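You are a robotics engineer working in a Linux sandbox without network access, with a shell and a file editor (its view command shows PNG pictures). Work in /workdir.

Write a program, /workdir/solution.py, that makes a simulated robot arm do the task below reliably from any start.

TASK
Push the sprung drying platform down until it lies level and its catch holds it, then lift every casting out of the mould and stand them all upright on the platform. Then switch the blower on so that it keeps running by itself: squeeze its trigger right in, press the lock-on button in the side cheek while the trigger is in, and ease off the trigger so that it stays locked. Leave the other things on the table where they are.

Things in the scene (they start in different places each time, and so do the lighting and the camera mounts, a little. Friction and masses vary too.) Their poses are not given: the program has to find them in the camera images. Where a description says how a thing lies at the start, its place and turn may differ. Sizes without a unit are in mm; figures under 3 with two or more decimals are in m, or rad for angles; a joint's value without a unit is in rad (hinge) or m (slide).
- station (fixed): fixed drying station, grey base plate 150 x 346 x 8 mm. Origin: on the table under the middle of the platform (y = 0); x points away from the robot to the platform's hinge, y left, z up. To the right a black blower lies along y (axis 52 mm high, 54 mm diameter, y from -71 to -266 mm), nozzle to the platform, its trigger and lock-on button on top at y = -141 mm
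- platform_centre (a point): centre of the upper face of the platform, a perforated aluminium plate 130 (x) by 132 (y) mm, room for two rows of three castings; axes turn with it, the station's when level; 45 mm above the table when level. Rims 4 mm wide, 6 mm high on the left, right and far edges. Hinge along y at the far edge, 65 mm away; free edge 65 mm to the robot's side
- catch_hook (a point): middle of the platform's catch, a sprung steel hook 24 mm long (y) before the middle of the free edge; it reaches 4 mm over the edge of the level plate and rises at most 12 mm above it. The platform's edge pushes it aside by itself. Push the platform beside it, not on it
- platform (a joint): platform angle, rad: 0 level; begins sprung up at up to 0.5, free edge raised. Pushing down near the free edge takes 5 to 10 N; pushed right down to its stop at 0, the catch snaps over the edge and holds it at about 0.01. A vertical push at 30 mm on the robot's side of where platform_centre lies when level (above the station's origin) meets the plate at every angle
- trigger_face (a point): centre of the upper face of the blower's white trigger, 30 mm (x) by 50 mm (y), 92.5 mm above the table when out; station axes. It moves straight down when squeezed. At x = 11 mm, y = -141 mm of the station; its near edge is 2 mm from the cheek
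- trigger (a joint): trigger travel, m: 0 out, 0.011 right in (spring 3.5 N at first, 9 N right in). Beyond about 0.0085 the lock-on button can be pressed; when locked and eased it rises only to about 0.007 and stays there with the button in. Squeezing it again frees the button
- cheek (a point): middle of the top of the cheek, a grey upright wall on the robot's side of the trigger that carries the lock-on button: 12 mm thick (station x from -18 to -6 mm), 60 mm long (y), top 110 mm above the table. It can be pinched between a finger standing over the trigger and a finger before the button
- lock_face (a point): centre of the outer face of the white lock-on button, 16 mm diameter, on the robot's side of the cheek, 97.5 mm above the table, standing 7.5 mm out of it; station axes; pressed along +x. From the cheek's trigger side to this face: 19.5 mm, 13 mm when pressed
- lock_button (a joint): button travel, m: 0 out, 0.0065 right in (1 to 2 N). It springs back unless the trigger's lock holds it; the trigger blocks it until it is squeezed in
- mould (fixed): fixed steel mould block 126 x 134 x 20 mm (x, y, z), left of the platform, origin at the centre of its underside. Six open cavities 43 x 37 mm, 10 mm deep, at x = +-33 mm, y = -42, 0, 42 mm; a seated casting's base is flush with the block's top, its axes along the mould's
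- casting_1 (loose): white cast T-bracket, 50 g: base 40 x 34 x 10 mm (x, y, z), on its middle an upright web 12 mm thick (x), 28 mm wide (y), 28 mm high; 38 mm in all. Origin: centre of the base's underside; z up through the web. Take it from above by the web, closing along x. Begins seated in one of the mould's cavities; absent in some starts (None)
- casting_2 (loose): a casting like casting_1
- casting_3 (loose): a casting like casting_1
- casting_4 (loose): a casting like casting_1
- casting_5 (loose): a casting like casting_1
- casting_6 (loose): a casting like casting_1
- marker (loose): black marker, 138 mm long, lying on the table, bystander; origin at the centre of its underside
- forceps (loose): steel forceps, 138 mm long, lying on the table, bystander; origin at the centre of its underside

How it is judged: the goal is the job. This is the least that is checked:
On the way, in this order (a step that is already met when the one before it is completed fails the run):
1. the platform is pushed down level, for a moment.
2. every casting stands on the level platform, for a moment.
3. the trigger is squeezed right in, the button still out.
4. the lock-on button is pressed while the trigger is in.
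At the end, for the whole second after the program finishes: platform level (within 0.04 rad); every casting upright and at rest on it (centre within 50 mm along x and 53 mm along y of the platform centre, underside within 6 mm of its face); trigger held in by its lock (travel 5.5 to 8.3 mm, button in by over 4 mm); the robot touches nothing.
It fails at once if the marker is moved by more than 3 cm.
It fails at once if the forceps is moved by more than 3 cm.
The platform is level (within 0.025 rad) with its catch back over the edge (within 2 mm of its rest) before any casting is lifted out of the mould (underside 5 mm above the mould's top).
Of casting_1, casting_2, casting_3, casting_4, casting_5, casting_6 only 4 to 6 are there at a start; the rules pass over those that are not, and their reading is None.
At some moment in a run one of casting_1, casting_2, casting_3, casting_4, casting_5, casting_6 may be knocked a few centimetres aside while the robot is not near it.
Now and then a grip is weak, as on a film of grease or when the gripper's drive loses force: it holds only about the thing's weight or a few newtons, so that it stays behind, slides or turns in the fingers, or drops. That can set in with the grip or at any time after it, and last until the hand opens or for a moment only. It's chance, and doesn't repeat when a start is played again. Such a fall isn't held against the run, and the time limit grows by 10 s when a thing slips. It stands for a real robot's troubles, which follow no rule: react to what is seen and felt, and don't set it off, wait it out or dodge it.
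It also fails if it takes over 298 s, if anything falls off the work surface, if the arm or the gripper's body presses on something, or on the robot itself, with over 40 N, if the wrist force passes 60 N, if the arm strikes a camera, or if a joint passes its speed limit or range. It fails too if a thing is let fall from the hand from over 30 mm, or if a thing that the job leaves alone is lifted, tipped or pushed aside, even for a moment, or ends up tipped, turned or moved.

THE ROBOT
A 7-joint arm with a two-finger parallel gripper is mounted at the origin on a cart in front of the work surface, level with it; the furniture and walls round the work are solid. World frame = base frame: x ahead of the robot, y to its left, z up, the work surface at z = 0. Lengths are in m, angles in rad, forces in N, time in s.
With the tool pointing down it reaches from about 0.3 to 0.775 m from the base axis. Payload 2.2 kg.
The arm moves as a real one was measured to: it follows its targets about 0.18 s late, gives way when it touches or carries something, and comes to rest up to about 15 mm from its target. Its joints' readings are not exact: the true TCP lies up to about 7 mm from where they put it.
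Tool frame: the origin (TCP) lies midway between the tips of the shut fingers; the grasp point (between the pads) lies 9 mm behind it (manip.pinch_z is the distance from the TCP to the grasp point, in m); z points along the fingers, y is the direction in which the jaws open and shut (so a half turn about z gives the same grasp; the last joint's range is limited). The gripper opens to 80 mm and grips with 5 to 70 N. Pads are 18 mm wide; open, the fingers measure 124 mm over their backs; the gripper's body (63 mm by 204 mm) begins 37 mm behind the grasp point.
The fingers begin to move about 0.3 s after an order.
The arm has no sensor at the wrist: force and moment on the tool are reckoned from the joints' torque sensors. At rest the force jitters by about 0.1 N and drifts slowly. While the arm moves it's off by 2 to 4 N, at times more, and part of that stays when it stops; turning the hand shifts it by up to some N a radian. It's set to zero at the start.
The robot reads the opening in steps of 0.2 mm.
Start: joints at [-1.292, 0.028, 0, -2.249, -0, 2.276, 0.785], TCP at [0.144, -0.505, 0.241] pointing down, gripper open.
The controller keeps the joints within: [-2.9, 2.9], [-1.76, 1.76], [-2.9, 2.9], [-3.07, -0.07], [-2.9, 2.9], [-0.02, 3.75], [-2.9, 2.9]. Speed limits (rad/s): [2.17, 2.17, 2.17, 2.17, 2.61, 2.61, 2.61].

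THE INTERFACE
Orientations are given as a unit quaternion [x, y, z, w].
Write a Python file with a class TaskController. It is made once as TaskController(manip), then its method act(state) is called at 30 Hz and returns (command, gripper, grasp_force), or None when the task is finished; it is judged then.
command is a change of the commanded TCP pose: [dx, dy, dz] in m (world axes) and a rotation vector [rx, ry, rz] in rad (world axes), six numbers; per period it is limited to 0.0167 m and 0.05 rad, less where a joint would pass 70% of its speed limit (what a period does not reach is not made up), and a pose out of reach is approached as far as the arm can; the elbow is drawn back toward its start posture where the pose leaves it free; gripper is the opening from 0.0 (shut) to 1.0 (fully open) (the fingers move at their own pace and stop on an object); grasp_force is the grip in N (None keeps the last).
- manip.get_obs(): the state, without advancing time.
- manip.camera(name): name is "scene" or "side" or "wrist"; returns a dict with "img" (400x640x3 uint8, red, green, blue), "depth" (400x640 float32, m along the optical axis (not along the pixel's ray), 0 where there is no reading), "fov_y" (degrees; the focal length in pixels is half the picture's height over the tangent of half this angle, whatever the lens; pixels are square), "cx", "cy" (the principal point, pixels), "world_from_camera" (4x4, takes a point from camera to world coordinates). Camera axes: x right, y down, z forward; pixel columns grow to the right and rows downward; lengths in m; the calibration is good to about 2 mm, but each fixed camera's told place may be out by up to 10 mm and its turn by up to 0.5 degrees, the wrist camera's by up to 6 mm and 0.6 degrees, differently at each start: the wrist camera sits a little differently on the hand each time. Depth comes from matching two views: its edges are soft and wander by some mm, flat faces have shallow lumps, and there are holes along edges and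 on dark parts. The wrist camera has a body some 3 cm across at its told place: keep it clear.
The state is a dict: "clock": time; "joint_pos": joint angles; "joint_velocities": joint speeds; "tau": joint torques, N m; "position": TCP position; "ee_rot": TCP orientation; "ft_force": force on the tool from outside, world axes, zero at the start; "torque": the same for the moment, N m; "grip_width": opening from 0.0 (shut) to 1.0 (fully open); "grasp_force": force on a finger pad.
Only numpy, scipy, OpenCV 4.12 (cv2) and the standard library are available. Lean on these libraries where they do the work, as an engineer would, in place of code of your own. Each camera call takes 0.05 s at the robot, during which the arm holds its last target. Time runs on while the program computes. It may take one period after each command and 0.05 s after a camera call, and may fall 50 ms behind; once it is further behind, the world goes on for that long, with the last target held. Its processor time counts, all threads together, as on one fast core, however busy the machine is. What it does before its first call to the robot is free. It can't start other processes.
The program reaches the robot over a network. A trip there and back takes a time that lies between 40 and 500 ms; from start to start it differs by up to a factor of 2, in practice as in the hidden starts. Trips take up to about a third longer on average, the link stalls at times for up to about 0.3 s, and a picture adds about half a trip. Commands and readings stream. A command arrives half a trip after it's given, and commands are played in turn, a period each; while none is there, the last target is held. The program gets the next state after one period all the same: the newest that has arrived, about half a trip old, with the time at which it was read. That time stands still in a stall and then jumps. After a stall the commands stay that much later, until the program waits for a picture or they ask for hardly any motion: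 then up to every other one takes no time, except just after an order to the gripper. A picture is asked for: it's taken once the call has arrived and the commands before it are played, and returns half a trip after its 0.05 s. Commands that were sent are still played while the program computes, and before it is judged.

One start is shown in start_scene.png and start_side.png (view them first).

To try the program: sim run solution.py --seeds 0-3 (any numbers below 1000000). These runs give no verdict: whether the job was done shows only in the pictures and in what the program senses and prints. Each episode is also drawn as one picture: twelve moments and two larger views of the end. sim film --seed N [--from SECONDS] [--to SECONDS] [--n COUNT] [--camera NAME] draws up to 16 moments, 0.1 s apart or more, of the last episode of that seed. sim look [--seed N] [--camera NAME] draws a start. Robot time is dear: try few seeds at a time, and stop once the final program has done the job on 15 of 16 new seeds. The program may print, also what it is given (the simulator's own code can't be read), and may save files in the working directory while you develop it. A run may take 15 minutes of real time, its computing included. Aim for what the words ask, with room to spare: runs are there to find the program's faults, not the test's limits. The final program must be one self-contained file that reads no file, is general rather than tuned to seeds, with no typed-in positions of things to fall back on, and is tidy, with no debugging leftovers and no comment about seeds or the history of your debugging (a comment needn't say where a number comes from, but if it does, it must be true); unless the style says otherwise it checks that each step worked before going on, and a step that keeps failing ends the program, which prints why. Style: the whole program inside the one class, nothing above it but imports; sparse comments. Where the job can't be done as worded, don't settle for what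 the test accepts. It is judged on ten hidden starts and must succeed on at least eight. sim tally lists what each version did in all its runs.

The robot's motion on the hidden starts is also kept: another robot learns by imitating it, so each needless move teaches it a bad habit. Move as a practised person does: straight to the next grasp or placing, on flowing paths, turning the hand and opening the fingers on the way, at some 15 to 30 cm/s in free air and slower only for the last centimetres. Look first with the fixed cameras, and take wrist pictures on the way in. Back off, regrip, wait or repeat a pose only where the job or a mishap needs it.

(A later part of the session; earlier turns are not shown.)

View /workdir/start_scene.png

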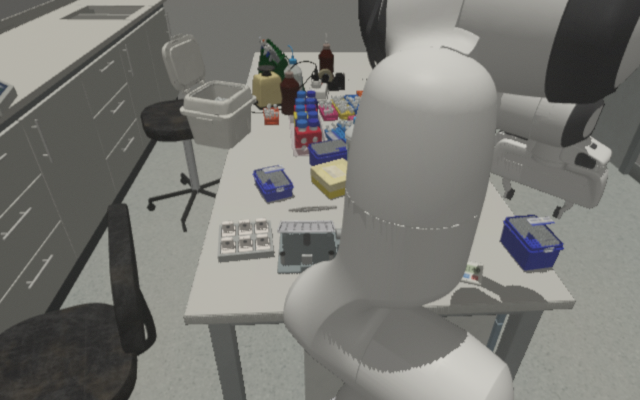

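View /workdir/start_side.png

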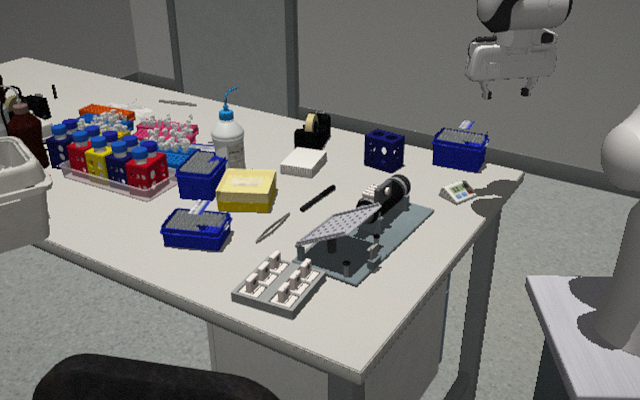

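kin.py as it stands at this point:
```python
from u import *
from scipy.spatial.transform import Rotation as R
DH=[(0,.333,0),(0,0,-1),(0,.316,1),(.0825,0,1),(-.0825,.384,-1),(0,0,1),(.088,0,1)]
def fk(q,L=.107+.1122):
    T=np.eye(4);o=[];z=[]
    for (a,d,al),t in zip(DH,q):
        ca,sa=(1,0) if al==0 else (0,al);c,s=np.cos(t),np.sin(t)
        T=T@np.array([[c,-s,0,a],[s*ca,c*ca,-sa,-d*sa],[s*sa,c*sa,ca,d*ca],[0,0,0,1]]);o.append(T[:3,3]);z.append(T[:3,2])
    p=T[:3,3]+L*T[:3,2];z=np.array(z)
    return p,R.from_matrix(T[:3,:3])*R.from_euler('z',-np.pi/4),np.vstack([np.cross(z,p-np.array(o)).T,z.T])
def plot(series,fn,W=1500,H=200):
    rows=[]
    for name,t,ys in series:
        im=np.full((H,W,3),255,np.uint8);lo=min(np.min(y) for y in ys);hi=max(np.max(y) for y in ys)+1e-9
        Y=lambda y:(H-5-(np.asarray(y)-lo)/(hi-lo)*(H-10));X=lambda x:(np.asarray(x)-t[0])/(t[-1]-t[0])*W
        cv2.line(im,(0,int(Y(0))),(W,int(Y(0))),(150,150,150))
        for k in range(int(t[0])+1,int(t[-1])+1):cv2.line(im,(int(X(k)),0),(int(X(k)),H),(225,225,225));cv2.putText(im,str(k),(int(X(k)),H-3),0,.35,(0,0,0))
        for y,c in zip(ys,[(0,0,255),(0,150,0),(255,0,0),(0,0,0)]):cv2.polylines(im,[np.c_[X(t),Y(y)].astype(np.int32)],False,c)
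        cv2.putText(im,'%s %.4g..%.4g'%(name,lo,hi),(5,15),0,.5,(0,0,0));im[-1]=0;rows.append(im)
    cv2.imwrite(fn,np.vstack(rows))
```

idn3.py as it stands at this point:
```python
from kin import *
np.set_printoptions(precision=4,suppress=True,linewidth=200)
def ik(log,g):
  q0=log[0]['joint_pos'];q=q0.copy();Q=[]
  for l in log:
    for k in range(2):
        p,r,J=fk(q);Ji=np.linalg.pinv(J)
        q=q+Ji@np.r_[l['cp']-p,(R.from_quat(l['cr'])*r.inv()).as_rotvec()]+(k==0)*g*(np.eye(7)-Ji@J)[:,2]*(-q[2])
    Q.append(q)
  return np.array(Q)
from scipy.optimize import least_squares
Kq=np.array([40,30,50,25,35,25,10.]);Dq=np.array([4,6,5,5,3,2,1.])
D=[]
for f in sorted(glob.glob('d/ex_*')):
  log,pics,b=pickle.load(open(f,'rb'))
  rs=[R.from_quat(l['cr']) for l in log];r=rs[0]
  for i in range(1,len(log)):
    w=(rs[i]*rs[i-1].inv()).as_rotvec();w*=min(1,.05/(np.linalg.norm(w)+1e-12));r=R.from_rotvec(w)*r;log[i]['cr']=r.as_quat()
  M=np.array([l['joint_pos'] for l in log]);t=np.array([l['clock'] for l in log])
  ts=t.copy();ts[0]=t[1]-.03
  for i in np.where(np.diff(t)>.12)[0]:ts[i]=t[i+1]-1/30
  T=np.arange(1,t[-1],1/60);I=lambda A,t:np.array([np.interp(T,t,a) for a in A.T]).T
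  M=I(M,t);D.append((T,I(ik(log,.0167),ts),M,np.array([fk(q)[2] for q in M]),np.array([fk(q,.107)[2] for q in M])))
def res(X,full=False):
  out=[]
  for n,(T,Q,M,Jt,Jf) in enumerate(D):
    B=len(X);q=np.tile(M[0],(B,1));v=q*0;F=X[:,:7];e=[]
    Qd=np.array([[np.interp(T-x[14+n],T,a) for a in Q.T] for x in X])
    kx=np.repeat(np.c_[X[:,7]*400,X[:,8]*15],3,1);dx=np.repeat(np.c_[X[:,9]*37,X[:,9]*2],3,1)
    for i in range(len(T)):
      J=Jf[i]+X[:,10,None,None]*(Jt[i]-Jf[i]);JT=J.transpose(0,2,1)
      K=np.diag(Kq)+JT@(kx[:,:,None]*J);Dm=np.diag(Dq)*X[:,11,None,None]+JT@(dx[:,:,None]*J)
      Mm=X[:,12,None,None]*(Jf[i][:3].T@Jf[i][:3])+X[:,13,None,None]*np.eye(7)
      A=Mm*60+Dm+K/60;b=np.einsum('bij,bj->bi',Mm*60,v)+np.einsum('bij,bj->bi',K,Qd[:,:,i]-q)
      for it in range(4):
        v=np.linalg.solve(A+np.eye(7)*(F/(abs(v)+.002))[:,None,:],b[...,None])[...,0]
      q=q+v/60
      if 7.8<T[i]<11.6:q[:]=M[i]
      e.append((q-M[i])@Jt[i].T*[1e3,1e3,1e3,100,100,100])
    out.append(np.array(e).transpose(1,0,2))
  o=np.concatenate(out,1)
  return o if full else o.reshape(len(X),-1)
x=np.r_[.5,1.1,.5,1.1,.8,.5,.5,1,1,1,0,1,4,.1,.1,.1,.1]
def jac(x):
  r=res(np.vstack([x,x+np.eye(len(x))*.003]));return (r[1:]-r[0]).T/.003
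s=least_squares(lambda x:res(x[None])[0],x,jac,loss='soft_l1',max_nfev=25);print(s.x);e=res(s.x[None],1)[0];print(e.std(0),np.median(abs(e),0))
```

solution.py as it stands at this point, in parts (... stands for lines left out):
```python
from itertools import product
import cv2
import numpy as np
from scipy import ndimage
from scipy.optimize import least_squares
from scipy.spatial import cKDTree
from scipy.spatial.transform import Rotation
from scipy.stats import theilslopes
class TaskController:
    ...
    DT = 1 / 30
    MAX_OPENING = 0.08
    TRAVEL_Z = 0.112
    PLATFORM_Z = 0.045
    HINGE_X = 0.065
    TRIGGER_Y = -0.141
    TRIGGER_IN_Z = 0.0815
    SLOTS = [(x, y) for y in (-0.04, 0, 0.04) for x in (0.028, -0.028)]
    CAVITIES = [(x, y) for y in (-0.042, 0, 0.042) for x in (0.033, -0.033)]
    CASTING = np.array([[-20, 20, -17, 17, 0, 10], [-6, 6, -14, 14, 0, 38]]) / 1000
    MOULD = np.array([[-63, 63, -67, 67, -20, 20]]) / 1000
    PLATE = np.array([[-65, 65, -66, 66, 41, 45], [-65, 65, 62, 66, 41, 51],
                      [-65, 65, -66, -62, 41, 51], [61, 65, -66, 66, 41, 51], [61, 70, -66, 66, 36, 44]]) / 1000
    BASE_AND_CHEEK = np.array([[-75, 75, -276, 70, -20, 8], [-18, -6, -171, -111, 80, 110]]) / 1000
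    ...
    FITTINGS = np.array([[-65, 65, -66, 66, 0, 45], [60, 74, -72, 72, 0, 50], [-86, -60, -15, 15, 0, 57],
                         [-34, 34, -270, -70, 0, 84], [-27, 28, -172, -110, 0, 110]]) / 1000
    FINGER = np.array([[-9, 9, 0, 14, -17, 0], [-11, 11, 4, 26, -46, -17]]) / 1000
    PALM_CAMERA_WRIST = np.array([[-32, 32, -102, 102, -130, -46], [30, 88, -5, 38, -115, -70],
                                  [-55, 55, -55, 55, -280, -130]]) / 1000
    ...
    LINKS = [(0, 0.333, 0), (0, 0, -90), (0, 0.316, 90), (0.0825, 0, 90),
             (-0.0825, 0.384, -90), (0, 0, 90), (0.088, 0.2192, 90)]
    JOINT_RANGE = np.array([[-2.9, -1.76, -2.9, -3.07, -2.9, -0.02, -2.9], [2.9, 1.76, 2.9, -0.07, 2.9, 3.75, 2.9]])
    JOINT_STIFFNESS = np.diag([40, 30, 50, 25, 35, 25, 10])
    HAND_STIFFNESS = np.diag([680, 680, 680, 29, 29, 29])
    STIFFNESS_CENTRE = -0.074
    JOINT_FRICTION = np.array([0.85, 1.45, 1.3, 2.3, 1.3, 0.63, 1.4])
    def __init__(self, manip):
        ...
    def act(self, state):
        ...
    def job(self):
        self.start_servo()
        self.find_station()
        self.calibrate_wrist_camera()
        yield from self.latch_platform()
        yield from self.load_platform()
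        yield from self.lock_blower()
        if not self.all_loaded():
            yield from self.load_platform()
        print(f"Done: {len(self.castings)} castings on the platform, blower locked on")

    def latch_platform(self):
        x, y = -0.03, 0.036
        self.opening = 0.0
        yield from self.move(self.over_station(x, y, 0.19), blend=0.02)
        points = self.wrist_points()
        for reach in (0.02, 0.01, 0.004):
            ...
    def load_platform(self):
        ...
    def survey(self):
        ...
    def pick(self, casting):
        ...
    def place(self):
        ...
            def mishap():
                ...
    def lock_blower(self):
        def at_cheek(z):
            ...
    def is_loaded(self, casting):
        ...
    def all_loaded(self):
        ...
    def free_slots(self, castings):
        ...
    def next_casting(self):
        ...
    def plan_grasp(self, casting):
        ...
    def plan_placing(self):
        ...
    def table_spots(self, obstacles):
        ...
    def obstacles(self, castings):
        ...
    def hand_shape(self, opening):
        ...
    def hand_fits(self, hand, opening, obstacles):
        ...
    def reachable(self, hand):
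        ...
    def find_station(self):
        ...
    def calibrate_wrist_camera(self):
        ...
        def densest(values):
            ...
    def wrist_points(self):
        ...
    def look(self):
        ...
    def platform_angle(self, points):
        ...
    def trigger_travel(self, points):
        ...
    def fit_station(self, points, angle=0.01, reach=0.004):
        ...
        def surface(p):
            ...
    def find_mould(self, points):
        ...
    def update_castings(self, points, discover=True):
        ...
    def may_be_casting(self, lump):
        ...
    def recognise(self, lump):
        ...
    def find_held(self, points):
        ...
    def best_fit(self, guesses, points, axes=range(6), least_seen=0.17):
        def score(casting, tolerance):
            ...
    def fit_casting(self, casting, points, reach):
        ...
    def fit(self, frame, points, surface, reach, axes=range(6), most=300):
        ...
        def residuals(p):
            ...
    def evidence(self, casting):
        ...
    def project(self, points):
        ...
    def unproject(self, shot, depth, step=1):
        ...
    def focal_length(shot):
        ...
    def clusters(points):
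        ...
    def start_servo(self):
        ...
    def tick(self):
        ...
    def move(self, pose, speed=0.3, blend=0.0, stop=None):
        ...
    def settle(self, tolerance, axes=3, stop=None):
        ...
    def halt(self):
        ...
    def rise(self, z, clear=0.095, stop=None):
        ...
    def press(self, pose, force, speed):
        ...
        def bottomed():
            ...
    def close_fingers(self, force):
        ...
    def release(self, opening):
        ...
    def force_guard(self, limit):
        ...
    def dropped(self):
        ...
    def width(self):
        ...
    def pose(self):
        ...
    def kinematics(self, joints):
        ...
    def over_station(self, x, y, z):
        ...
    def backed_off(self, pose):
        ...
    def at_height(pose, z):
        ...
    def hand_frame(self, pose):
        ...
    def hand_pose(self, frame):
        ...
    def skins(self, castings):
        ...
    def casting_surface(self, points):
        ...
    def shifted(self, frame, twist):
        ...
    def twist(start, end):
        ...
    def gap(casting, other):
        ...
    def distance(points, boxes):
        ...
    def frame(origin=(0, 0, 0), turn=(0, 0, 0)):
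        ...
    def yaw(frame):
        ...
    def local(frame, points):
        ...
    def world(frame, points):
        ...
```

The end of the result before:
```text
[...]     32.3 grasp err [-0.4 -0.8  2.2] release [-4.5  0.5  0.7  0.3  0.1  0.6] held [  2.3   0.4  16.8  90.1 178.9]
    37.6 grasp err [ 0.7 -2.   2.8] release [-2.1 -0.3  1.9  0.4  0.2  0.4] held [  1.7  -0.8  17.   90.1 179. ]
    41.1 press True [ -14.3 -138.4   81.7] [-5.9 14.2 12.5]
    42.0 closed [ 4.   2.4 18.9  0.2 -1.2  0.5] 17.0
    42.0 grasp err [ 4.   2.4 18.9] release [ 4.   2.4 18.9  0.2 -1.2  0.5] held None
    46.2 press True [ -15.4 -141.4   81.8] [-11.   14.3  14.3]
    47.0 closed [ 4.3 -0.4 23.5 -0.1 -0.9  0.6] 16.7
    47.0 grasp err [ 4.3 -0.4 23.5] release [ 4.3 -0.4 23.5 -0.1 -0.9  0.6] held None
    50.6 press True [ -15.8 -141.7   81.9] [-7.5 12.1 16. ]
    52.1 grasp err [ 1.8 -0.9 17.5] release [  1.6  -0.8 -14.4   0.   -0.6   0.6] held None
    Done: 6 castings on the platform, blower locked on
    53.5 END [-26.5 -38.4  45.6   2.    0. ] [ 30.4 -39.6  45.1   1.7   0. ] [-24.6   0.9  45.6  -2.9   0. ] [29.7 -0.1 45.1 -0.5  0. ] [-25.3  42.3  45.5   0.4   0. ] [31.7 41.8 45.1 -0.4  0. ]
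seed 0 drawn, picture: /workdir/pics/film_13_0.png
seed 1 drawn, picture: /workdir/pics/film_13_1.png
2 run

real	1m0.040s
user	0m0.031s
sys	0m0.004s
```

```bash
cd /workdir; cat > pl.py <<'E'
from kin import *
import sys
np.set_printoptions(precision=1,suppress=True,linewidth=200)
log,pics=pickle.load(open('d/run_%s.pkl'%sys.argv[1],'rb'));S=log[-1]['S'];L=[l for l in log if float(sys.argv[2])<=l['clock']<=float(sys.argv[3])]
A=lambda k:np.array([l[k] for l in L]);t=A('clock');loc=lambda k:(A(k)[:,:3]-S[:3,3])@S[:3,:3]*1e3
if len(sys.argv)>4:
    for i in range(0,len(L),int(sys.argv[4])):l=L[i];print('%.2f'%t[i],loc('pose')[i],loc('ref')[i],l['ft_force']@S[:3,:3],'%.0f %.1f %.1f'%(l['w']*1e3,l['grip_width']*80,l['grasp_force']),l['n'][2:])
else:
    v=np.array([np.linalg.norm(fk(l['joint_pos'])[2][:3]@l['joint_velocities']) for l in L])
    plot([('pos',t,loc('pose').T),('err',t,np.clip(loc('pose')-loc('exp'),-10,10).T),('rot',t,np.clip(np.degrees(A('pose')-A('exp'))[:,3:],-3,3).T),('v',t,[v]),('F',t,((A('ft_force')-np.median(A('ft_force'),0))@S[:3,:3]).T),('w',t,[A('w')*1e3,A('grip_width')*80,A('grasp_force')]),('trim',t,(A('trim')[:,:3]@S[:3,:3]).T*1e3)],'a.png')
E
python3 pl.py 508408 0 23; python3 pl.py 508408 40 43 3;python3 pl.py 508408 50 53 2; python3 pl.py 490714 11 15 4
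```

View /workdir/a.png

View /workdir/pics/film_13_0.png

```text
40.02 [ -12.  -143.1  132.6] [ -13.4 -140.9  105.9] [-6.3  9.6  0. ] 40 40.0 0.0 ['press', 'press', 'move']
40.12 [ -11.4 -143.2  130.8] [ -13.6 -141.    98.4] [-7.4  9.1  1.1] 40 40.0 0.0 ['press', 'press', 'move']
40.23 [ -11.1 -142.8  126.4] [ -13.6 -141.    94.5] [-8.7  9.1  1.6] 40 40.0 0.0 ['press', 'press', 'move']
40.33 [ -12.9 -141.1  116.3] [ -13.6 -141.    89.4] [-7.7  8.7  0.7] 40 40.0 0.0 ['press', 'press', 'move']
40.42 [ -14.3 -139.6  106.3] [ -13.6 -141.    83.6] [-7.2 10.1  0.1] 40 40.0 0.0 ['press', 'press', 'move']
40.53 [ -14.9 -138.7   96.6] [ -13.6 -141.    77.7] [-6.2 10.   0.3] 40 40.0 0.0 ['press', 'press', 'move']
40.63 [ -15.  -138.5   91.1] [ -13.6 -141.    72.5] [-7.7  9.9  5.6] 40 40.0 2.1 ['press', 'press', 'move']
40.73 [ -15.  -138.5   89.4] [ -13.6 -141.    68.7] [-9.6  9.7  5.6] 40 40.0 2.5 ['press', 'press', 'move']
40.83 [ -15.  -138.5   88.2] [ -13.6 -141.    66.4] [-9.6 10.6  6.3] 40 40.0 2.8 ['press', 'press', 'move']
40.92 [ -15.  -138.5   86. ] [ -13.6 -141.    65.5] [-8.2 10.3  8.1] 40 40.0 3.3 ['press', 'press', 'move']
41.02 [ -15.  -138.4   83.1] [ -13.6 -141.    64.2] [-9.1  9.6  9.1] 40 40.0 4.1 ['press', 'press', 'move']
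41.13 [ -14.9 -138.4   81.8] [ -13.6 -141.    62.5] [-11.5  10.2  13. ] 40 40.0 6.3 ['press', 'press', 'move']
41.23 [ -14.9 -138.4   81.7] [ -13.6 -141.    62.5] [-11.9  10.4  13.1] 0 40.0 6.0 ['close_fingers', 'close_fingers']
41.33 [ -14.9 -138.4   81.7] [ -13.6 -141.    62.5] [-12.2  10.5  13.4] 0 40.0 6.0 ['close_fingers', 'close_fingers']
41.43 [ -14.9 -138.4   81.7] [ -13.6 -141.    62.5] [-12.8  10.3  13.8] 0 40.0 6.2 ['close_fingers', 'close_fingers']
41.53 [ -14.9 -138.4   81.7] [ -13.6 -141.    62.5] [-13.1  10.6  14. ] 0 40.0 6.2 ['close_fingers', 'close_fingers']
41.63 [ -14.9 -138.4   81.7] [ -13.6 -141.    62.5] [-13.1  10.3  14.2] 0 40.0 6.3 ['close_fingers', 'close_fingers']
41.73 [ -12.  -138.4   81.7] [ -13.6 -141.    62.5] [-6.7  9.4 11. ] 0 33.9 4.3 ['close_fingers', 'close_fingers']
41.83 [  -7.5 -138.4   81.4] [ -13.6 -141.    62.5] [-4.6  8.2  8.3] 0 24.5 5.3 ['close_fingers', 'close_fingers']
41.92 [  -9.5 -138.6   81.5] [ -13.6 -141.    62.5] [-15.9  13.6  12.2] 0 17.2 31.3 ['close_fingers', 'close_fingers']
42.03 [  -9.5 -138.5   81.5] [ -13.6 -141.    62.5] [-16.8  13.4  16.2] 40 17.0 32.3 ['release', 'release']
42.13 [  -9.5 -138.5   81.5] [ -13.6 -141.    62.5] [-16.7  13.1  16.7] 40 17.0 32.3 ['release', 'release']
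42.23 [  -9.5 -138.5   81.5] [ -13.6 -141.    62.5] [-16.9  12.9  16.7] 40 17.0 32.3 ['release', 'release']
42.33 [  -9.5 -138.5   81.5] [ -13.6 -141.    62.5] [-16.9  13.1  16.9] 40 17.0 32.3 ['release', 'release']
42.43 [  -9.5 -138.5   81.5] [ -13.6 -141.    62.5] [-17.1  13.   17.1] 40 17.0 32.3 ['release', 'release']
42.53 [ -10.3 -138.6   81.5] [ -13.6 -141.    62.5] [-21.2  13.1  19.5] 40 20.4 11.4 ['release', 'release']
42.62 [ -11.4 -139.    81.6] [ -13.6 -141.    65.9] [-20.3  12.1  18.2] 40 27.6 9.6 ['rise', 'move']
42.73 [ -11.7 -139.7   81.6] [ -13.6 -141.    82.3] [-18.2  10.6  16.3] 40 37.3 8.8 ['rise', 'move']
42.83 [ -11.7 -139.9   81.6] [ -13.6 -141.   108.2] [-21.7   9.9  18.2] 40 39.5 10.0 ['rise', 'move']
42.93 [ -12.  -139.8   81.9] [ -13.6 -141.   136.3] [-13.3   8.1   7.1] 40 39.8 4.4 ['rise', 'move']
50.02 [ -16.6 -142.    99. ] [ -13.8 -140.9   83.6] [-6.4  8.5  1.2] 40 40.0 0.0 ['press', 'press', 'move']
50.08 [ -16.8 -141.8   94.1] [ -13.8 -140.9   79.6] [-7.1  8.2  1.2] 40 40.0 0.0 ['press', 'press', 'move']
50.14 [ -16.8 -141.7   91.2] [ -13.8 -140.9   75.8] [-9.4  8.7  6.1] 40 40.0 2.1 ['press', 'press', 'move']
50.23 [ -16.8 -141.7   89.5] [ -13.8 -140.9   72.5] [-8.9  8.1  7. ] 40 40.0 2.5 ['press', 'press', 'move']
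50.29 [ -16.9 -141.7   88.9] [ -13.8 -140.9   69.8] [-10.6   9.3   7.5] 40 40.0 2.6 ['press', 'press', 'move']
50.35 [ -16.9 -141.6   88. ] [ -13.8 -140.9   67.8] [-10.3   9.6   8.8] 40 40.0 2.8 ['press', 'press', 'move']
50.42 [ -16.9 -141.6   86.3] [ -13.8 -140.9   66.4] [-9.5  8.3  9.1] 40 40.0 3.3 ['press', 'press', 'move']
50.49 [ -16.9 -141.6   84.4] [ -13.8 -140.9   65.8] [-9.6  8.3 11.1] 40 40.0 3.7 ['press', 'press', 'move']
50.55 [ -16.9 -141.6   82.8] [ -13.8 -140.9   65.1] [-9.3  8.6 12.4] 40 40.0 4.1 ['press', 'press', 'move']
50.62 [ -16.7 -141.6   81.8] [ -13.8 -140.9   64.2] [-11.1   7.9  13.5] 40 40.0 4.4 ['press', 'press', 'move']
50.69 [ -16.6 -141.6   81.9] [ -13.8 -140.9   64.2] [-12.5   7.6  15.7] 0 40.0 6.3 ['close_fingers', 'close_fingers']
50.76 [ -16.6 -141.6   81.9] [ -13.8 -140.9   64.2] [-12.1   7.5  15.2] 0 40.0 5.9 ['close_fingers', 'close_fingers']
50.83 [ -16.6 -141.6   81.9] [ -13.8 -140.9   64.2] [-12.1   7.6  15.5] 0 40.0 6.1 ['close_fingers', 'close_fingers']
50.88 [ -16.6 -141.6   81.9] [ -13.8 -140.9   64.2] [-12.1   7.6  15.4] 0 40.0 6.0 ['close_fingers', 'close_fingers']
50.96 [ -16.6 -141.6   81.9] [ -13.8 -140.9   64.2] [-12.2   7.6  15.5] 0 40.0 6.0 ['close_fingers', 'close_fingers']
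51.02 [ -16.6 -141.6   81.9] [ -13.8 -140.9   64.2] [-12.1   7.7  15.4] 0 40.0 6.0 ['close_fingers', 'close_fingers']
51.09 [ -15.7 -141.6   82. ] [ -13.8 -140.9   64.2] [-7.3  8.6 10.3] 0 37.8 4.3 ['close_fingers', 'close_fingers']
51.15 [ -13.4 -141.6   82. ] [ -13.8 -140.9   64.2] [-7.1  7.4  9.2] 0 33.0 4.2 ['close_fingers', 'close_fingers']
51.22 [ -10.3 -141.6   82. ] [ -13.8 -140.9   64.2] [-6.3  8.2  9. ] 0 26.9 4.9 ['close_fingers', 'close_fingers']
51.28 [  -7.5 -141.6   82. ] [ -13.8 -140.9   64.2] [-23.4   6.6  19.9] 0 20.4 17.2 ['close_fingers', 'close_fingers']
51.35 [ -10.7 -141.8   81.7] [ -13.8 -140.9   64.2] [-23.9  10.7  18.8] 0 14.3 29.0 ['close_fingers', 'close_fingers']
51.42 [ -11.9 -141.8   81.7] [ -13.8 -140.9   64.2] [-15.4  10.1  12.6] 0 11.9 42.8 ['close_fingers', 'close_fingers']
51.48 [ -11.9 -141.8   81.7] [ -13.8 -140.9   64.7] [-15.2  10.4  12. ] 0 11.9 42.8 ['move']
51.56 [ -12.  -141.8   81.8] [ -13.8 -140.9   66.1] [-21.3  11.5  18.9] 0 12.9 14.9 ['move']
51.62 [ -12.1 -141.8   81.8] [ -13.8 -140.9   68.4] [-16.5  10.6  14.9] 0 13.1 13.6 ['move']
51.69 [ -12.1 -141.8   81.8] [ -13.8 -140.9   71.4] [-16.6  10.5  14.4] 0 13.1 13.2 ['move']
51.75 [ -12.2 -141.8   81.9] [ -13.8 -140.9   75.2] [-13.4   9.7  10.9] 0 13.1 11.8 ['move']
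51.82 [ -12.2 -141.8   82. ] [ -13.8 -140.9   79.6] [-11.8   9.4   8.7] 0 13.1 11.2 ['move']
51.88 [ -12.1 -141.8   82.1] [ -13.8 -140.9   84.4] [-11.6   9.8   7.5] 0 13.1 10.0 ['move']
51.96 [ -12.2 -141.8   82.4] [ -13.8 -140.9   89.6] [-9.8  8.8  3.8] 0 13.1 7.9 ['move']
52.02 [ -12.2 -141.8   83. ] [ -13.8 -140.9   94.9] [-8.6  8.1  2.8] 0 13.1 7.4 ['move']
52.09 [ -12.2 -141.8   85. ] [ -13.8 -140.9  100.2] [-7.8  7.8  3. ] 0 12.9 7.0 ['move']
52.16 [ -12.2 -141.7   86.5] [ -13.8 -140.9  100.2] [-2.3  8.6 -7.7] 40 12.9 6.0 ['release', 'release']
52.23 [ -12.2 -141.7   86.5] [ -13.8 -140.9  100.2] [-1.8  8.3 -7.3] 40 12.9 6.0 ['release', 'release']
52.28 [ -12.2 -141.7   86.6] [ -13.8 -140.9  100.2] [-1.5  8.3 -8.8] 40 12.9 6.0 ['release', 'release']
52.35 [ -12.2 -141.7   86.7] [ -13.8 -140.9  100.2] [-1.2  8.4 -8.9] 40 12.9 6.0 ['release', 'release']
52.42 [ -12.2 -141.7   86.9] [ -13.8 -140.9  100.2] [-1.6  8.6 -8.6] 40 12.9 6.0 ['release', 'release']
52.49 [ -12.2 -141.6   87. ] [ -13.8 -140.9  100.2] [-1.9  8.7 -8.7] 40 12.9 6.0 ['release', 'release']
52.56 [ -12.4 -141.6   88. ] [ -13.8 -140.9  100.2] [-6.5  9.  -0.4] 40 15.0 0.0 ['release', 'release']
52.62 [ -12.6 -141.5   91.3] [ -13.8 -140.9  101. ] [-7.1  9.4 -0.3] 40 20.6 0.0 ['rise', 'move']
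52.68 [ -12.5 -141.5   94.9] [ -13.8 -140.9  107.5] [-7.4  8.5  0.3] 40 26.2 0.0 ['rise', 'move']
52.76 [ -12.6 -141.4   99. ] [ -13.8 -140.9  119.3] [-6.5  8.5 -0.2] 40 33.5 0.0 ['rise', 'move']
52.83 [ -12.8 -141.4  101.3] [ -13.8 -140.9  134.1] [-6.8  7.7 -0.5] 40 38.3 0.0 ['rise', 'move']
52.88 [ -13.1 -141.3  103.1] [ -13.8 -137.6  149.5] [-8.6  9.4 -0.7] 40 39.5 0.0 ['move']
52.96 [ -13.3 -141.1  106.9] [ -13.8 -128.3  163. ] [-7.   8.3 -0.5] 40 40.0 0.0 ['move']
11.03 [ 30.  -38.8  59. ] [ 28.1 -40.5  71.6] [ -0.5 -13.7  -1.4] 32 28.6 0.0 ['place', 'rise', 'move']
11.16 [ 30.2 -39.1  58. ] [ 28.1 -40.5  97.2] [ -1.5 -15.1  -2.3] 32 31.8 0.0 ['place', 'rise', 'move']
11.29 [ 30.9 -38.8  61.8] [ 30.6 -31.2 111.9] [ -1.7 -16.4  -3.8] 32 31.8 0.0 ['pick', 'move']
11.43 [ 32.1 -38.3  79.2] [ 37.6  -5.4 112. ] [  0.5 -14.5  -4. ] 32 31.8 0.0 ['pick', 'move']
11.56 [ 33.1 -33.5 102.8] [ 47.4  30.6 112. ] [ -1.7 -15.3  -0.4] 32 31.8 0.0 ['pick', 'move']
11.69 [ 37.3 -14.9 115.1] [ 57.6  68.4 112. ] [  0.2 -16.    0. ] 32 32.0 0.0 ['pick', 'move']
11.82 [ 41.8  14.2 118.5] [ 65.9  98.8 112. ] [ -1.2 -15.3  -1.1] 32 32.0 0.0 ['pick', 'move']
12.17 [ 60.1 104.7 115.7] [ 69.9 114.8 108.7] [ -0.7 -14.2  -2.8] 32 32.0 0.0 ['pick', 'move']
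12.31 [ 64.7 116.3 112.1] [ 70.2 116.1  86.2] [ -2.1 -13.7  -0.6] 32 32.0 0.0 ['pick', 'move']
12.43 [ 68.1 118.1 109.4] [ 70.2 116.1  58.4] [ -0.3 -14.1  -0.6] 32 32.0 0.0 ['pick', 'move']
12.57 [ 69.5 118.8  98.2] [ 70.2 116.1  41.1] [ -0.1 -13.5   1.3] 32 32.0 0.0 ['pick', 'move']
12.70 [ 69.2 117.7  73.7] [ 70.2 116.1  30.8] [  0.1 -13.5   0.3] 32 32.0 0.0 ['pick', 'move']
12.83 [ 67.6 116.3  47.1] [ 70.2 116.1  25.1] [  1.3 -15.1  -0.2] 32 32.0 0.0 ['pick', 'move']
12.97 [ 68.4 116.7  30.3] [ 70.2 116.1  25. ] [  1.  -15.1   0.1] 32 32.0 0.0 ['pick', 'settle']
13.10 [ 69.6 117.6  22.6] [ 70.2 116.1  25. ] [ -0.4 -13.2  -0.7] 0 32.0 0.0 ['pick', 'close_fingers', 'close_fingers']
13.24 [ 70.8 117.9  21.9] [ 70.2 116.1  25. ] [  0.1 -15.7  -0.8] 0 32.0 0.0 ['pick', 'close_fingers', 'close_fingers']
13.37 [ 71.8 118.2  22.6] [ 70.2 116.1  25. ] [ -0.5 -16.2  -0.3] 0 32.0 0.0 ['pick', 'close_fingers', 'close_fingers']
13.51 [ 71.6 116.6  24.3] [ 70.2 116.1  25. ] [ -2.1 -15.   -0.5] 0 25.9 0.0 ['pick', 'close_fingers', 'close_fingers']
13.63 [ 71.  115.3  26.1] [ 70.2 116.1  25. ] [  1.7 -15.9  -2.2] 0 13.8 0.0 ['pick', 'close_fingers', 'close_fingers']
13.77 [ 70.  115.3  27.5] [ 70.2 116.1  28.3] [  3.9 -13.9  -4.7] 0 11.9 24.9 ['pick', 'rise', 'move']
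13.89 [ 70.2 115.2  27.6] [ 70.2 116.1  52.1] [  0.8 -12.9  -1.8] 0 11.9 7.9 ['pick', 'rise', 'move']
14.03 [ 70.4 115.5  28.9] [ 70.2 116.1  85.5] [ -0.3 -13.2  -3.3] 0 11.9 2.6 ['pick', 'rise', 'move']
14.16 [ 71.  115.8  39.3] [ 65.7 108.9 108.9] [ -0.4 -14.8  -3.1] 0 11.9 2.6 ['place', 'move']
14.31 [ 73.4 117.3  69.6] [ 58.8 100.1 114.9] [ -0.6 -13.9  -2.2] 36 1.9 0.0 ['survey', 'survey', 'move']
14.43 [ 73.5 115.7 100.4] [ 47.5 100.1 135.9] [  1.7 -14.   -1.1] 36 0.5 0.0 ['survey', 'survey', 'move']
14.56 [ 67.8 108.6 118.5] [ 29.7 100.1 169.4] [  0.2 -16.5  -2.6] 36 0.5 0.0 ['survey', 'survey', 'move']
14.70 [ 56.4 104.7 130.2] [ 12.6 100.1 201.5] [  0.2 -15.2  -3.2] 36 0.7 0.0 ['survey', 'survey', 'move']
14.82 [ 43.6 106.  149.7] [  3.3 100.1 218.9] [  0.6 -14.6  -2.9] 36 10.4 0.0 ['survey', 'survey', 'move']
14.97 [ 26.8 108.4 185.2] [  2.7 100.1 220. ] [ -0.4 -15.   -0.9] 36 24.2 0.0 ['survey', 'survey', 'settle']
```

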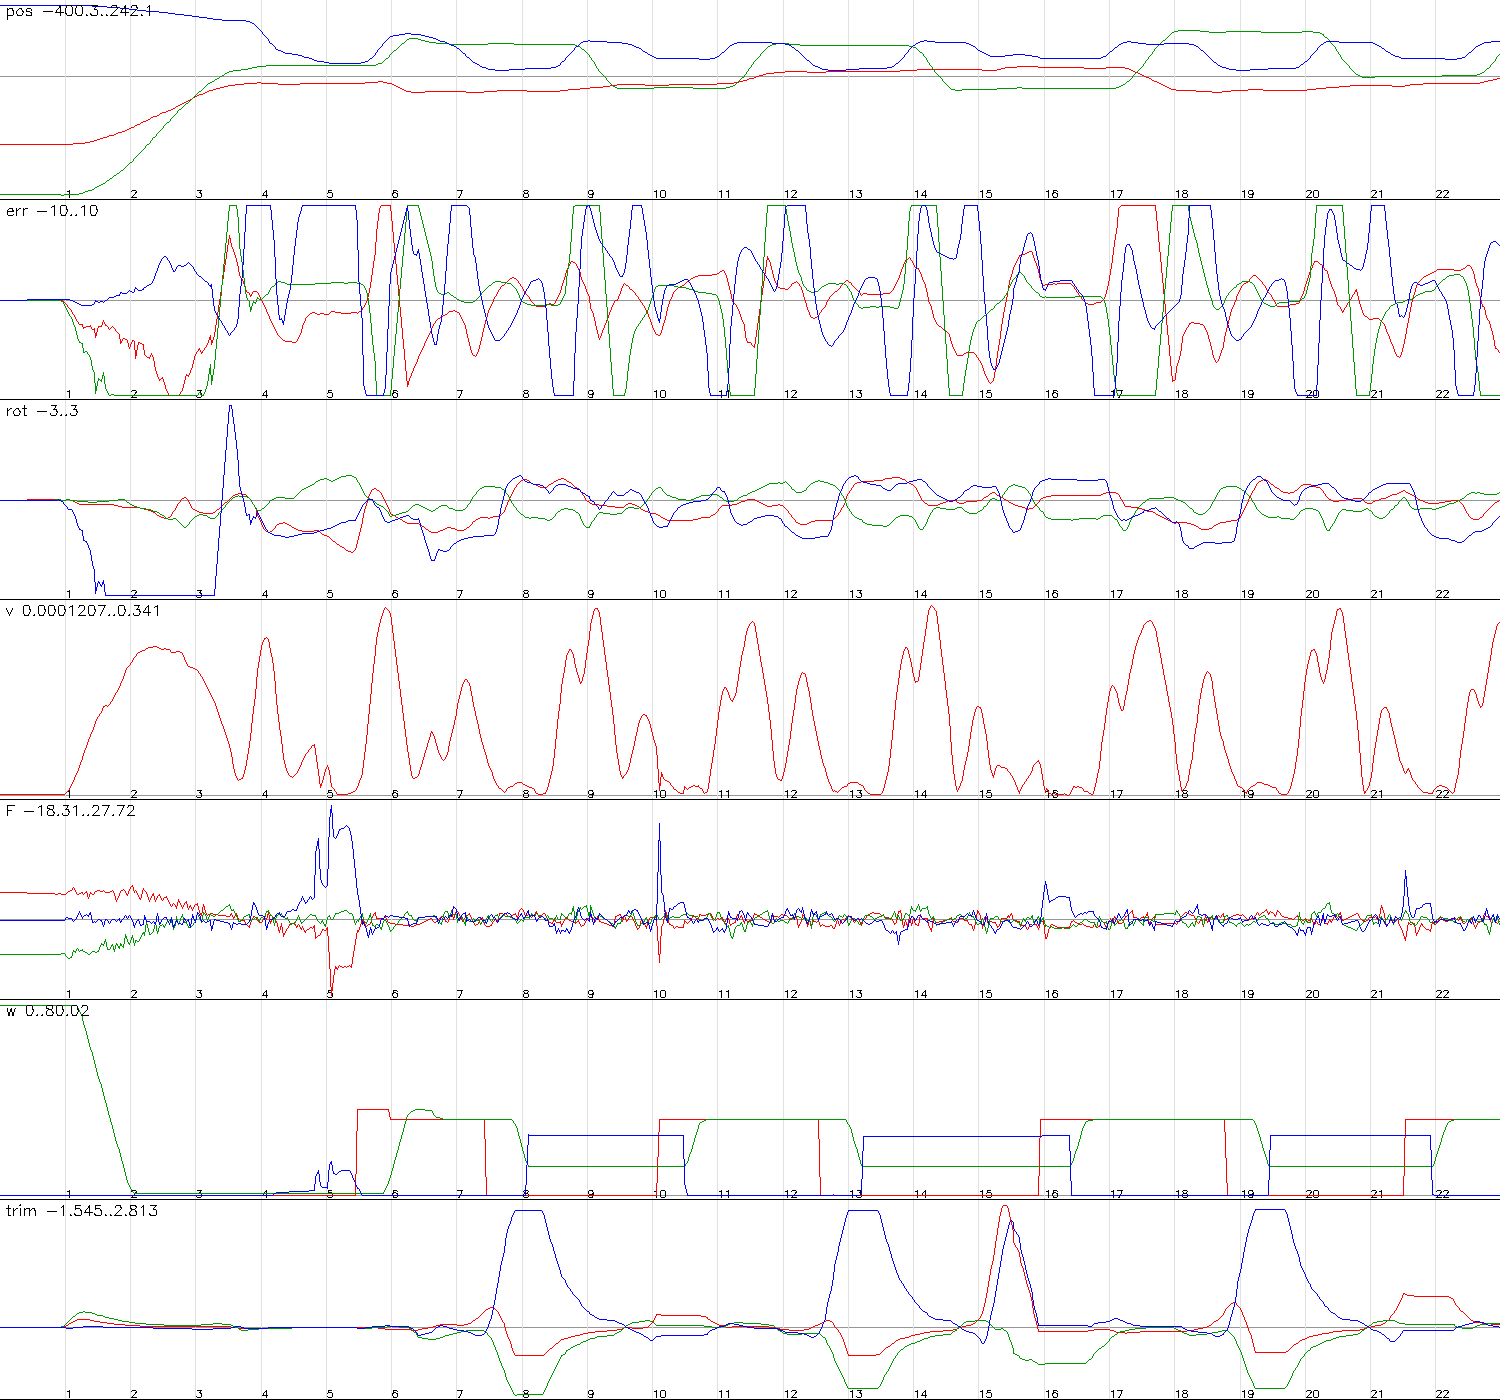

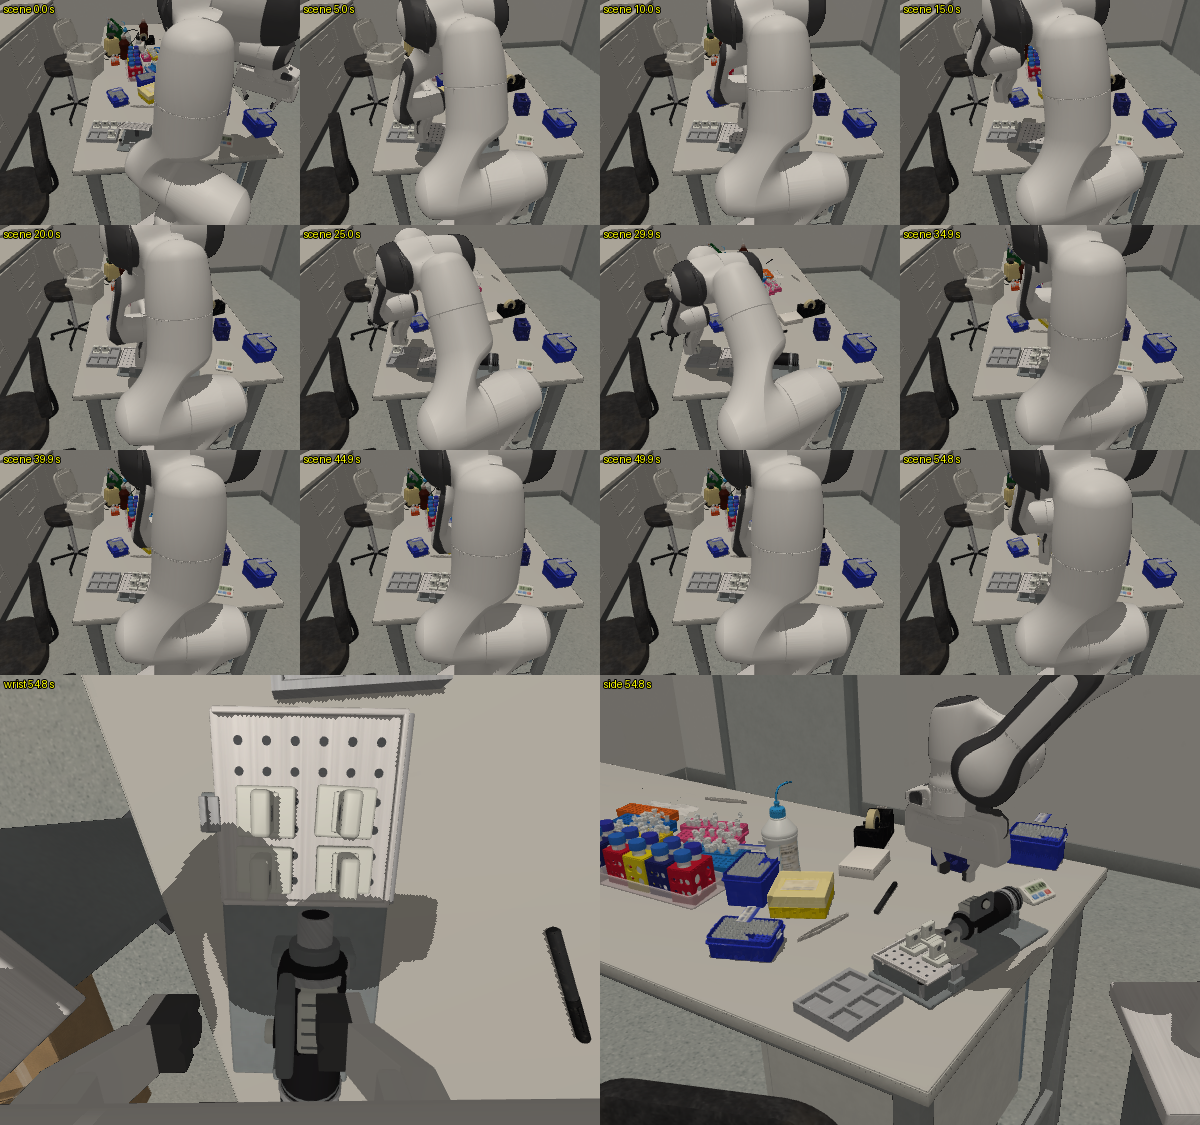

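```bash
cd /workdir; cat >> kin.py <<'E'
MS=[4.97,.647,3.229,3.588,1.226,1.667,1.55]
CM=[(.004,.002,-.05),(-.003,-.029,.003),(.0275,.039,-.0665),(-.053,.104,.027),(-.012,.041,-.038),(.06,-.014,-.01),(.005,0,.105)]
IN=[.009,.02,.025,.025,.025,.004,.006]
def mass(q):
    T=np.eye(4);o=[];z=[];M=np.zeros((7,7))
    for i,((a,d,al),t) in enumerate(zip(DH,q)):
        ca,sa=(1,0) if al==0 else (0,al);c,s=np.cos(t),np.sin(t)
        T=T@np.array([[c,-s,0,a],[s*ca,c*ca,-sa,-d*sa],[s*sa,c*sa,ca,d*ca],[0,0,0,1]]);o.append(T[:3,3]);z.append(T[:3,2])
        Z=np.array(z);V=np.cross(Z,T[:3,:3]@CM[i]+T[:3,3]-np.array(o));M[:i+1,:i+1]+=MS[i]*V@V.T+IN[i]*Z@Z.T
    return M
E
sed -n '1,10p' idn.py > idn4.py; cat >> idn4.py <<'E'
from scipy.optimize import least_squares
import sys
D=[]
for f in sys.argv[1:]:
  log,pics=pickle.load(open('d/run_%s.pkl'%f,'rb'));log=[l for l in log if l['clock']<36]
  for l in log:l['cp']=l['cmd'][:3,3];l['cr']=R.from_matrix(l['cmd'][:3,:3]).as_quat()
  M=np.array([l['joint_pos'] for l in log]);V=np.array([l['joint_velocities'] for l in log]);t=np.array([l['clock'] for l in log])
  br=sorted({int(np.where(t==p['st']['clock'])[0][-1]) for p in pics if p['st']['clock']<35.8})+[len(t)];ts=t.copy()
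  for a,b in zip(br,br[1:]):i=np.arange(a,b);ts[i]=i/30+np.median((t[i]-i/30)[1:])
  T=np.arange(.8,t[-1],1/120);I=lambda A,t:np.array([np.interp(T,t,a) for a in A.T]).T
  Q=ik(log,.0167)
  for a in br[1:-1][::-1]:ts=np.insert(ts,a,ts[a]-1/30);Q=np.insert(Q,a,Q[a-1],0)
  con=np.array([('press' in l['n']) or ('latch_platform' in l['n'] and l['pose'][2]<.05) or ('place' in l['n'] and l['pose'][2]<.065) or (l['pose'][2]<.032 and l['grasp_force']>1) for l in log])
  M=I(M,t);D.append((T,I(Q,ts),M,I(V,t),np.array([fk(q)[2] for q in M]),np.array([fk(q,.107)[2] for q in M]),np.array([mass(q) for q in M]),np.interp(T,t,con)>0))
def res(X,full=False):
  out=[]
  for n,(T,Q,M,V,Jt,Jf,MM,con) in enumerate(D):
    B=len(X);q=np.tile(M[0],(B,1));v=q*0;F=X[:,:7];e=[]
    Qd=np.array([[np.interp(T-x[27+n],T,a) for a in Q.T] for x in X])
    kx=np.repeat(np.c_[X[:,7]*400,X[:,8]*15],3,1);dx=np.repeat(np.c_[X[:,9]*37,X[:,10]*2],3,1)
    Kq=np.eye(7)*(X[:,13:20]*[40,30,50,25,35,25,10])[:,None];Dq=np.eye(7)*(X[:,20:27]*[4,6,5,5,3,2,1])[:,None]
    for i in range(len(T)):
      J=Jf[i]+X[:,11,None,None]*(Jt[i]-Jf[i]);JT=J.transpose(0,2,1)
      K=Kq+JT@(kx[:,:,None]*J);Dm=Dq+JT@(dx[:,:,None]*J);Mm=MM[i]+X[:,12,None,None]*np.eye(7)
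      A=Mm*120+Dm;b=np.einsum('bij,bj->bi',Mm*120,v)+np.einsum('bij,bj->bi',K,Qd[:,:,i]-q)
      for it in range(4):
        for j in range(7):
          r=b[:,j]-(A[:,j]*v).sum(1)+A[:,j,j]*v[:,j];v[:,j]=(r-np.clip(r,-F[:,j],F[:,j]))/A[:,j,j]
      q=q+v/120
      if con[i]:q[:]=M[i];v[:]=V[i]
      if i%4==0:e.append((q-M[i])@Jt[i].T*[1e3,1e3,1e3,200,200,200])
    out.append(np.array(e).transpose(1,0,2))
  o=np.concatenate(out,1)
  return o if full else o.reshape(len(X),-1)
x0=np.r_[.5,1.1,.5,1.1,.8,.5,.5,1,1,1,1,0,.1,np.ones(14),[.12]*len(D)]
def rr(X):return np.c_[res(X),(X-x0)[:,13:27]*5]
def jac(x):
  r=rr(np.vstack([x,x+np.eye(len(x))*.003]));return (r[1:]-r[0]).T/.003
s=least_squares(lambda x:rr(x[None])[0],x0,jac,loss='soft_l1',max_nfev=18,bounds=(np.where(np.arange(len(x0))==11,-1,.01),20));print(s.x[:7],s.x[7:13],s.x[13:20],s.x[20:27],s.x[27:],sep='\n');e=res(s.x[None],1)[0];print(e.std(0),np.median(abs(e),0));np.save('d/par_%s.npy'%sys.argv[1],s.x)
E
export OMP_NUM_THREADS=1; python3 idn4.py 490714 > i1 & python3 idn4.py 508408 > i2; wait; cat i1 i2
```

```text
[0.1487 1.2803 0.9035 0.9534 1.0178 0.6107 1.551 ]
[0.8553 1.4335 0.8966 1.5774 0.6629 0.1792]
[0.4945 1.3538 0.4981 0.7043 0.9453 1.5076 3.6923]
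[2.0212 1.4635 1.3231 1.3408 1.6409 2.4773 6.8162]
[0.1935]
[7.0492 5.1319 4.5594 0.7679 0.4458 1.1928] [0.8155 0.6477 0.4197 0.3443 0.1888 0.3955]
[0.0493 1.1243 0.0264 1.5887 1.1389 0.2894 0.5089]
[1.0155 1.1399 1.0717 1.4139 0.186  0.0249]
[0.2748 0.9114 0.9444 0.9862 1.0406 0.9858 1.3   ]
[1.4905 1.012  4.2088 0.9488 0.9944 1.7206 2.441 ]
[0.1729]
[0.9396 3.8713 1.7906 0.58   0.4115 0.6039] [0.5799 0.5288 0.233  0.3494 0.1898 0.4495]
```

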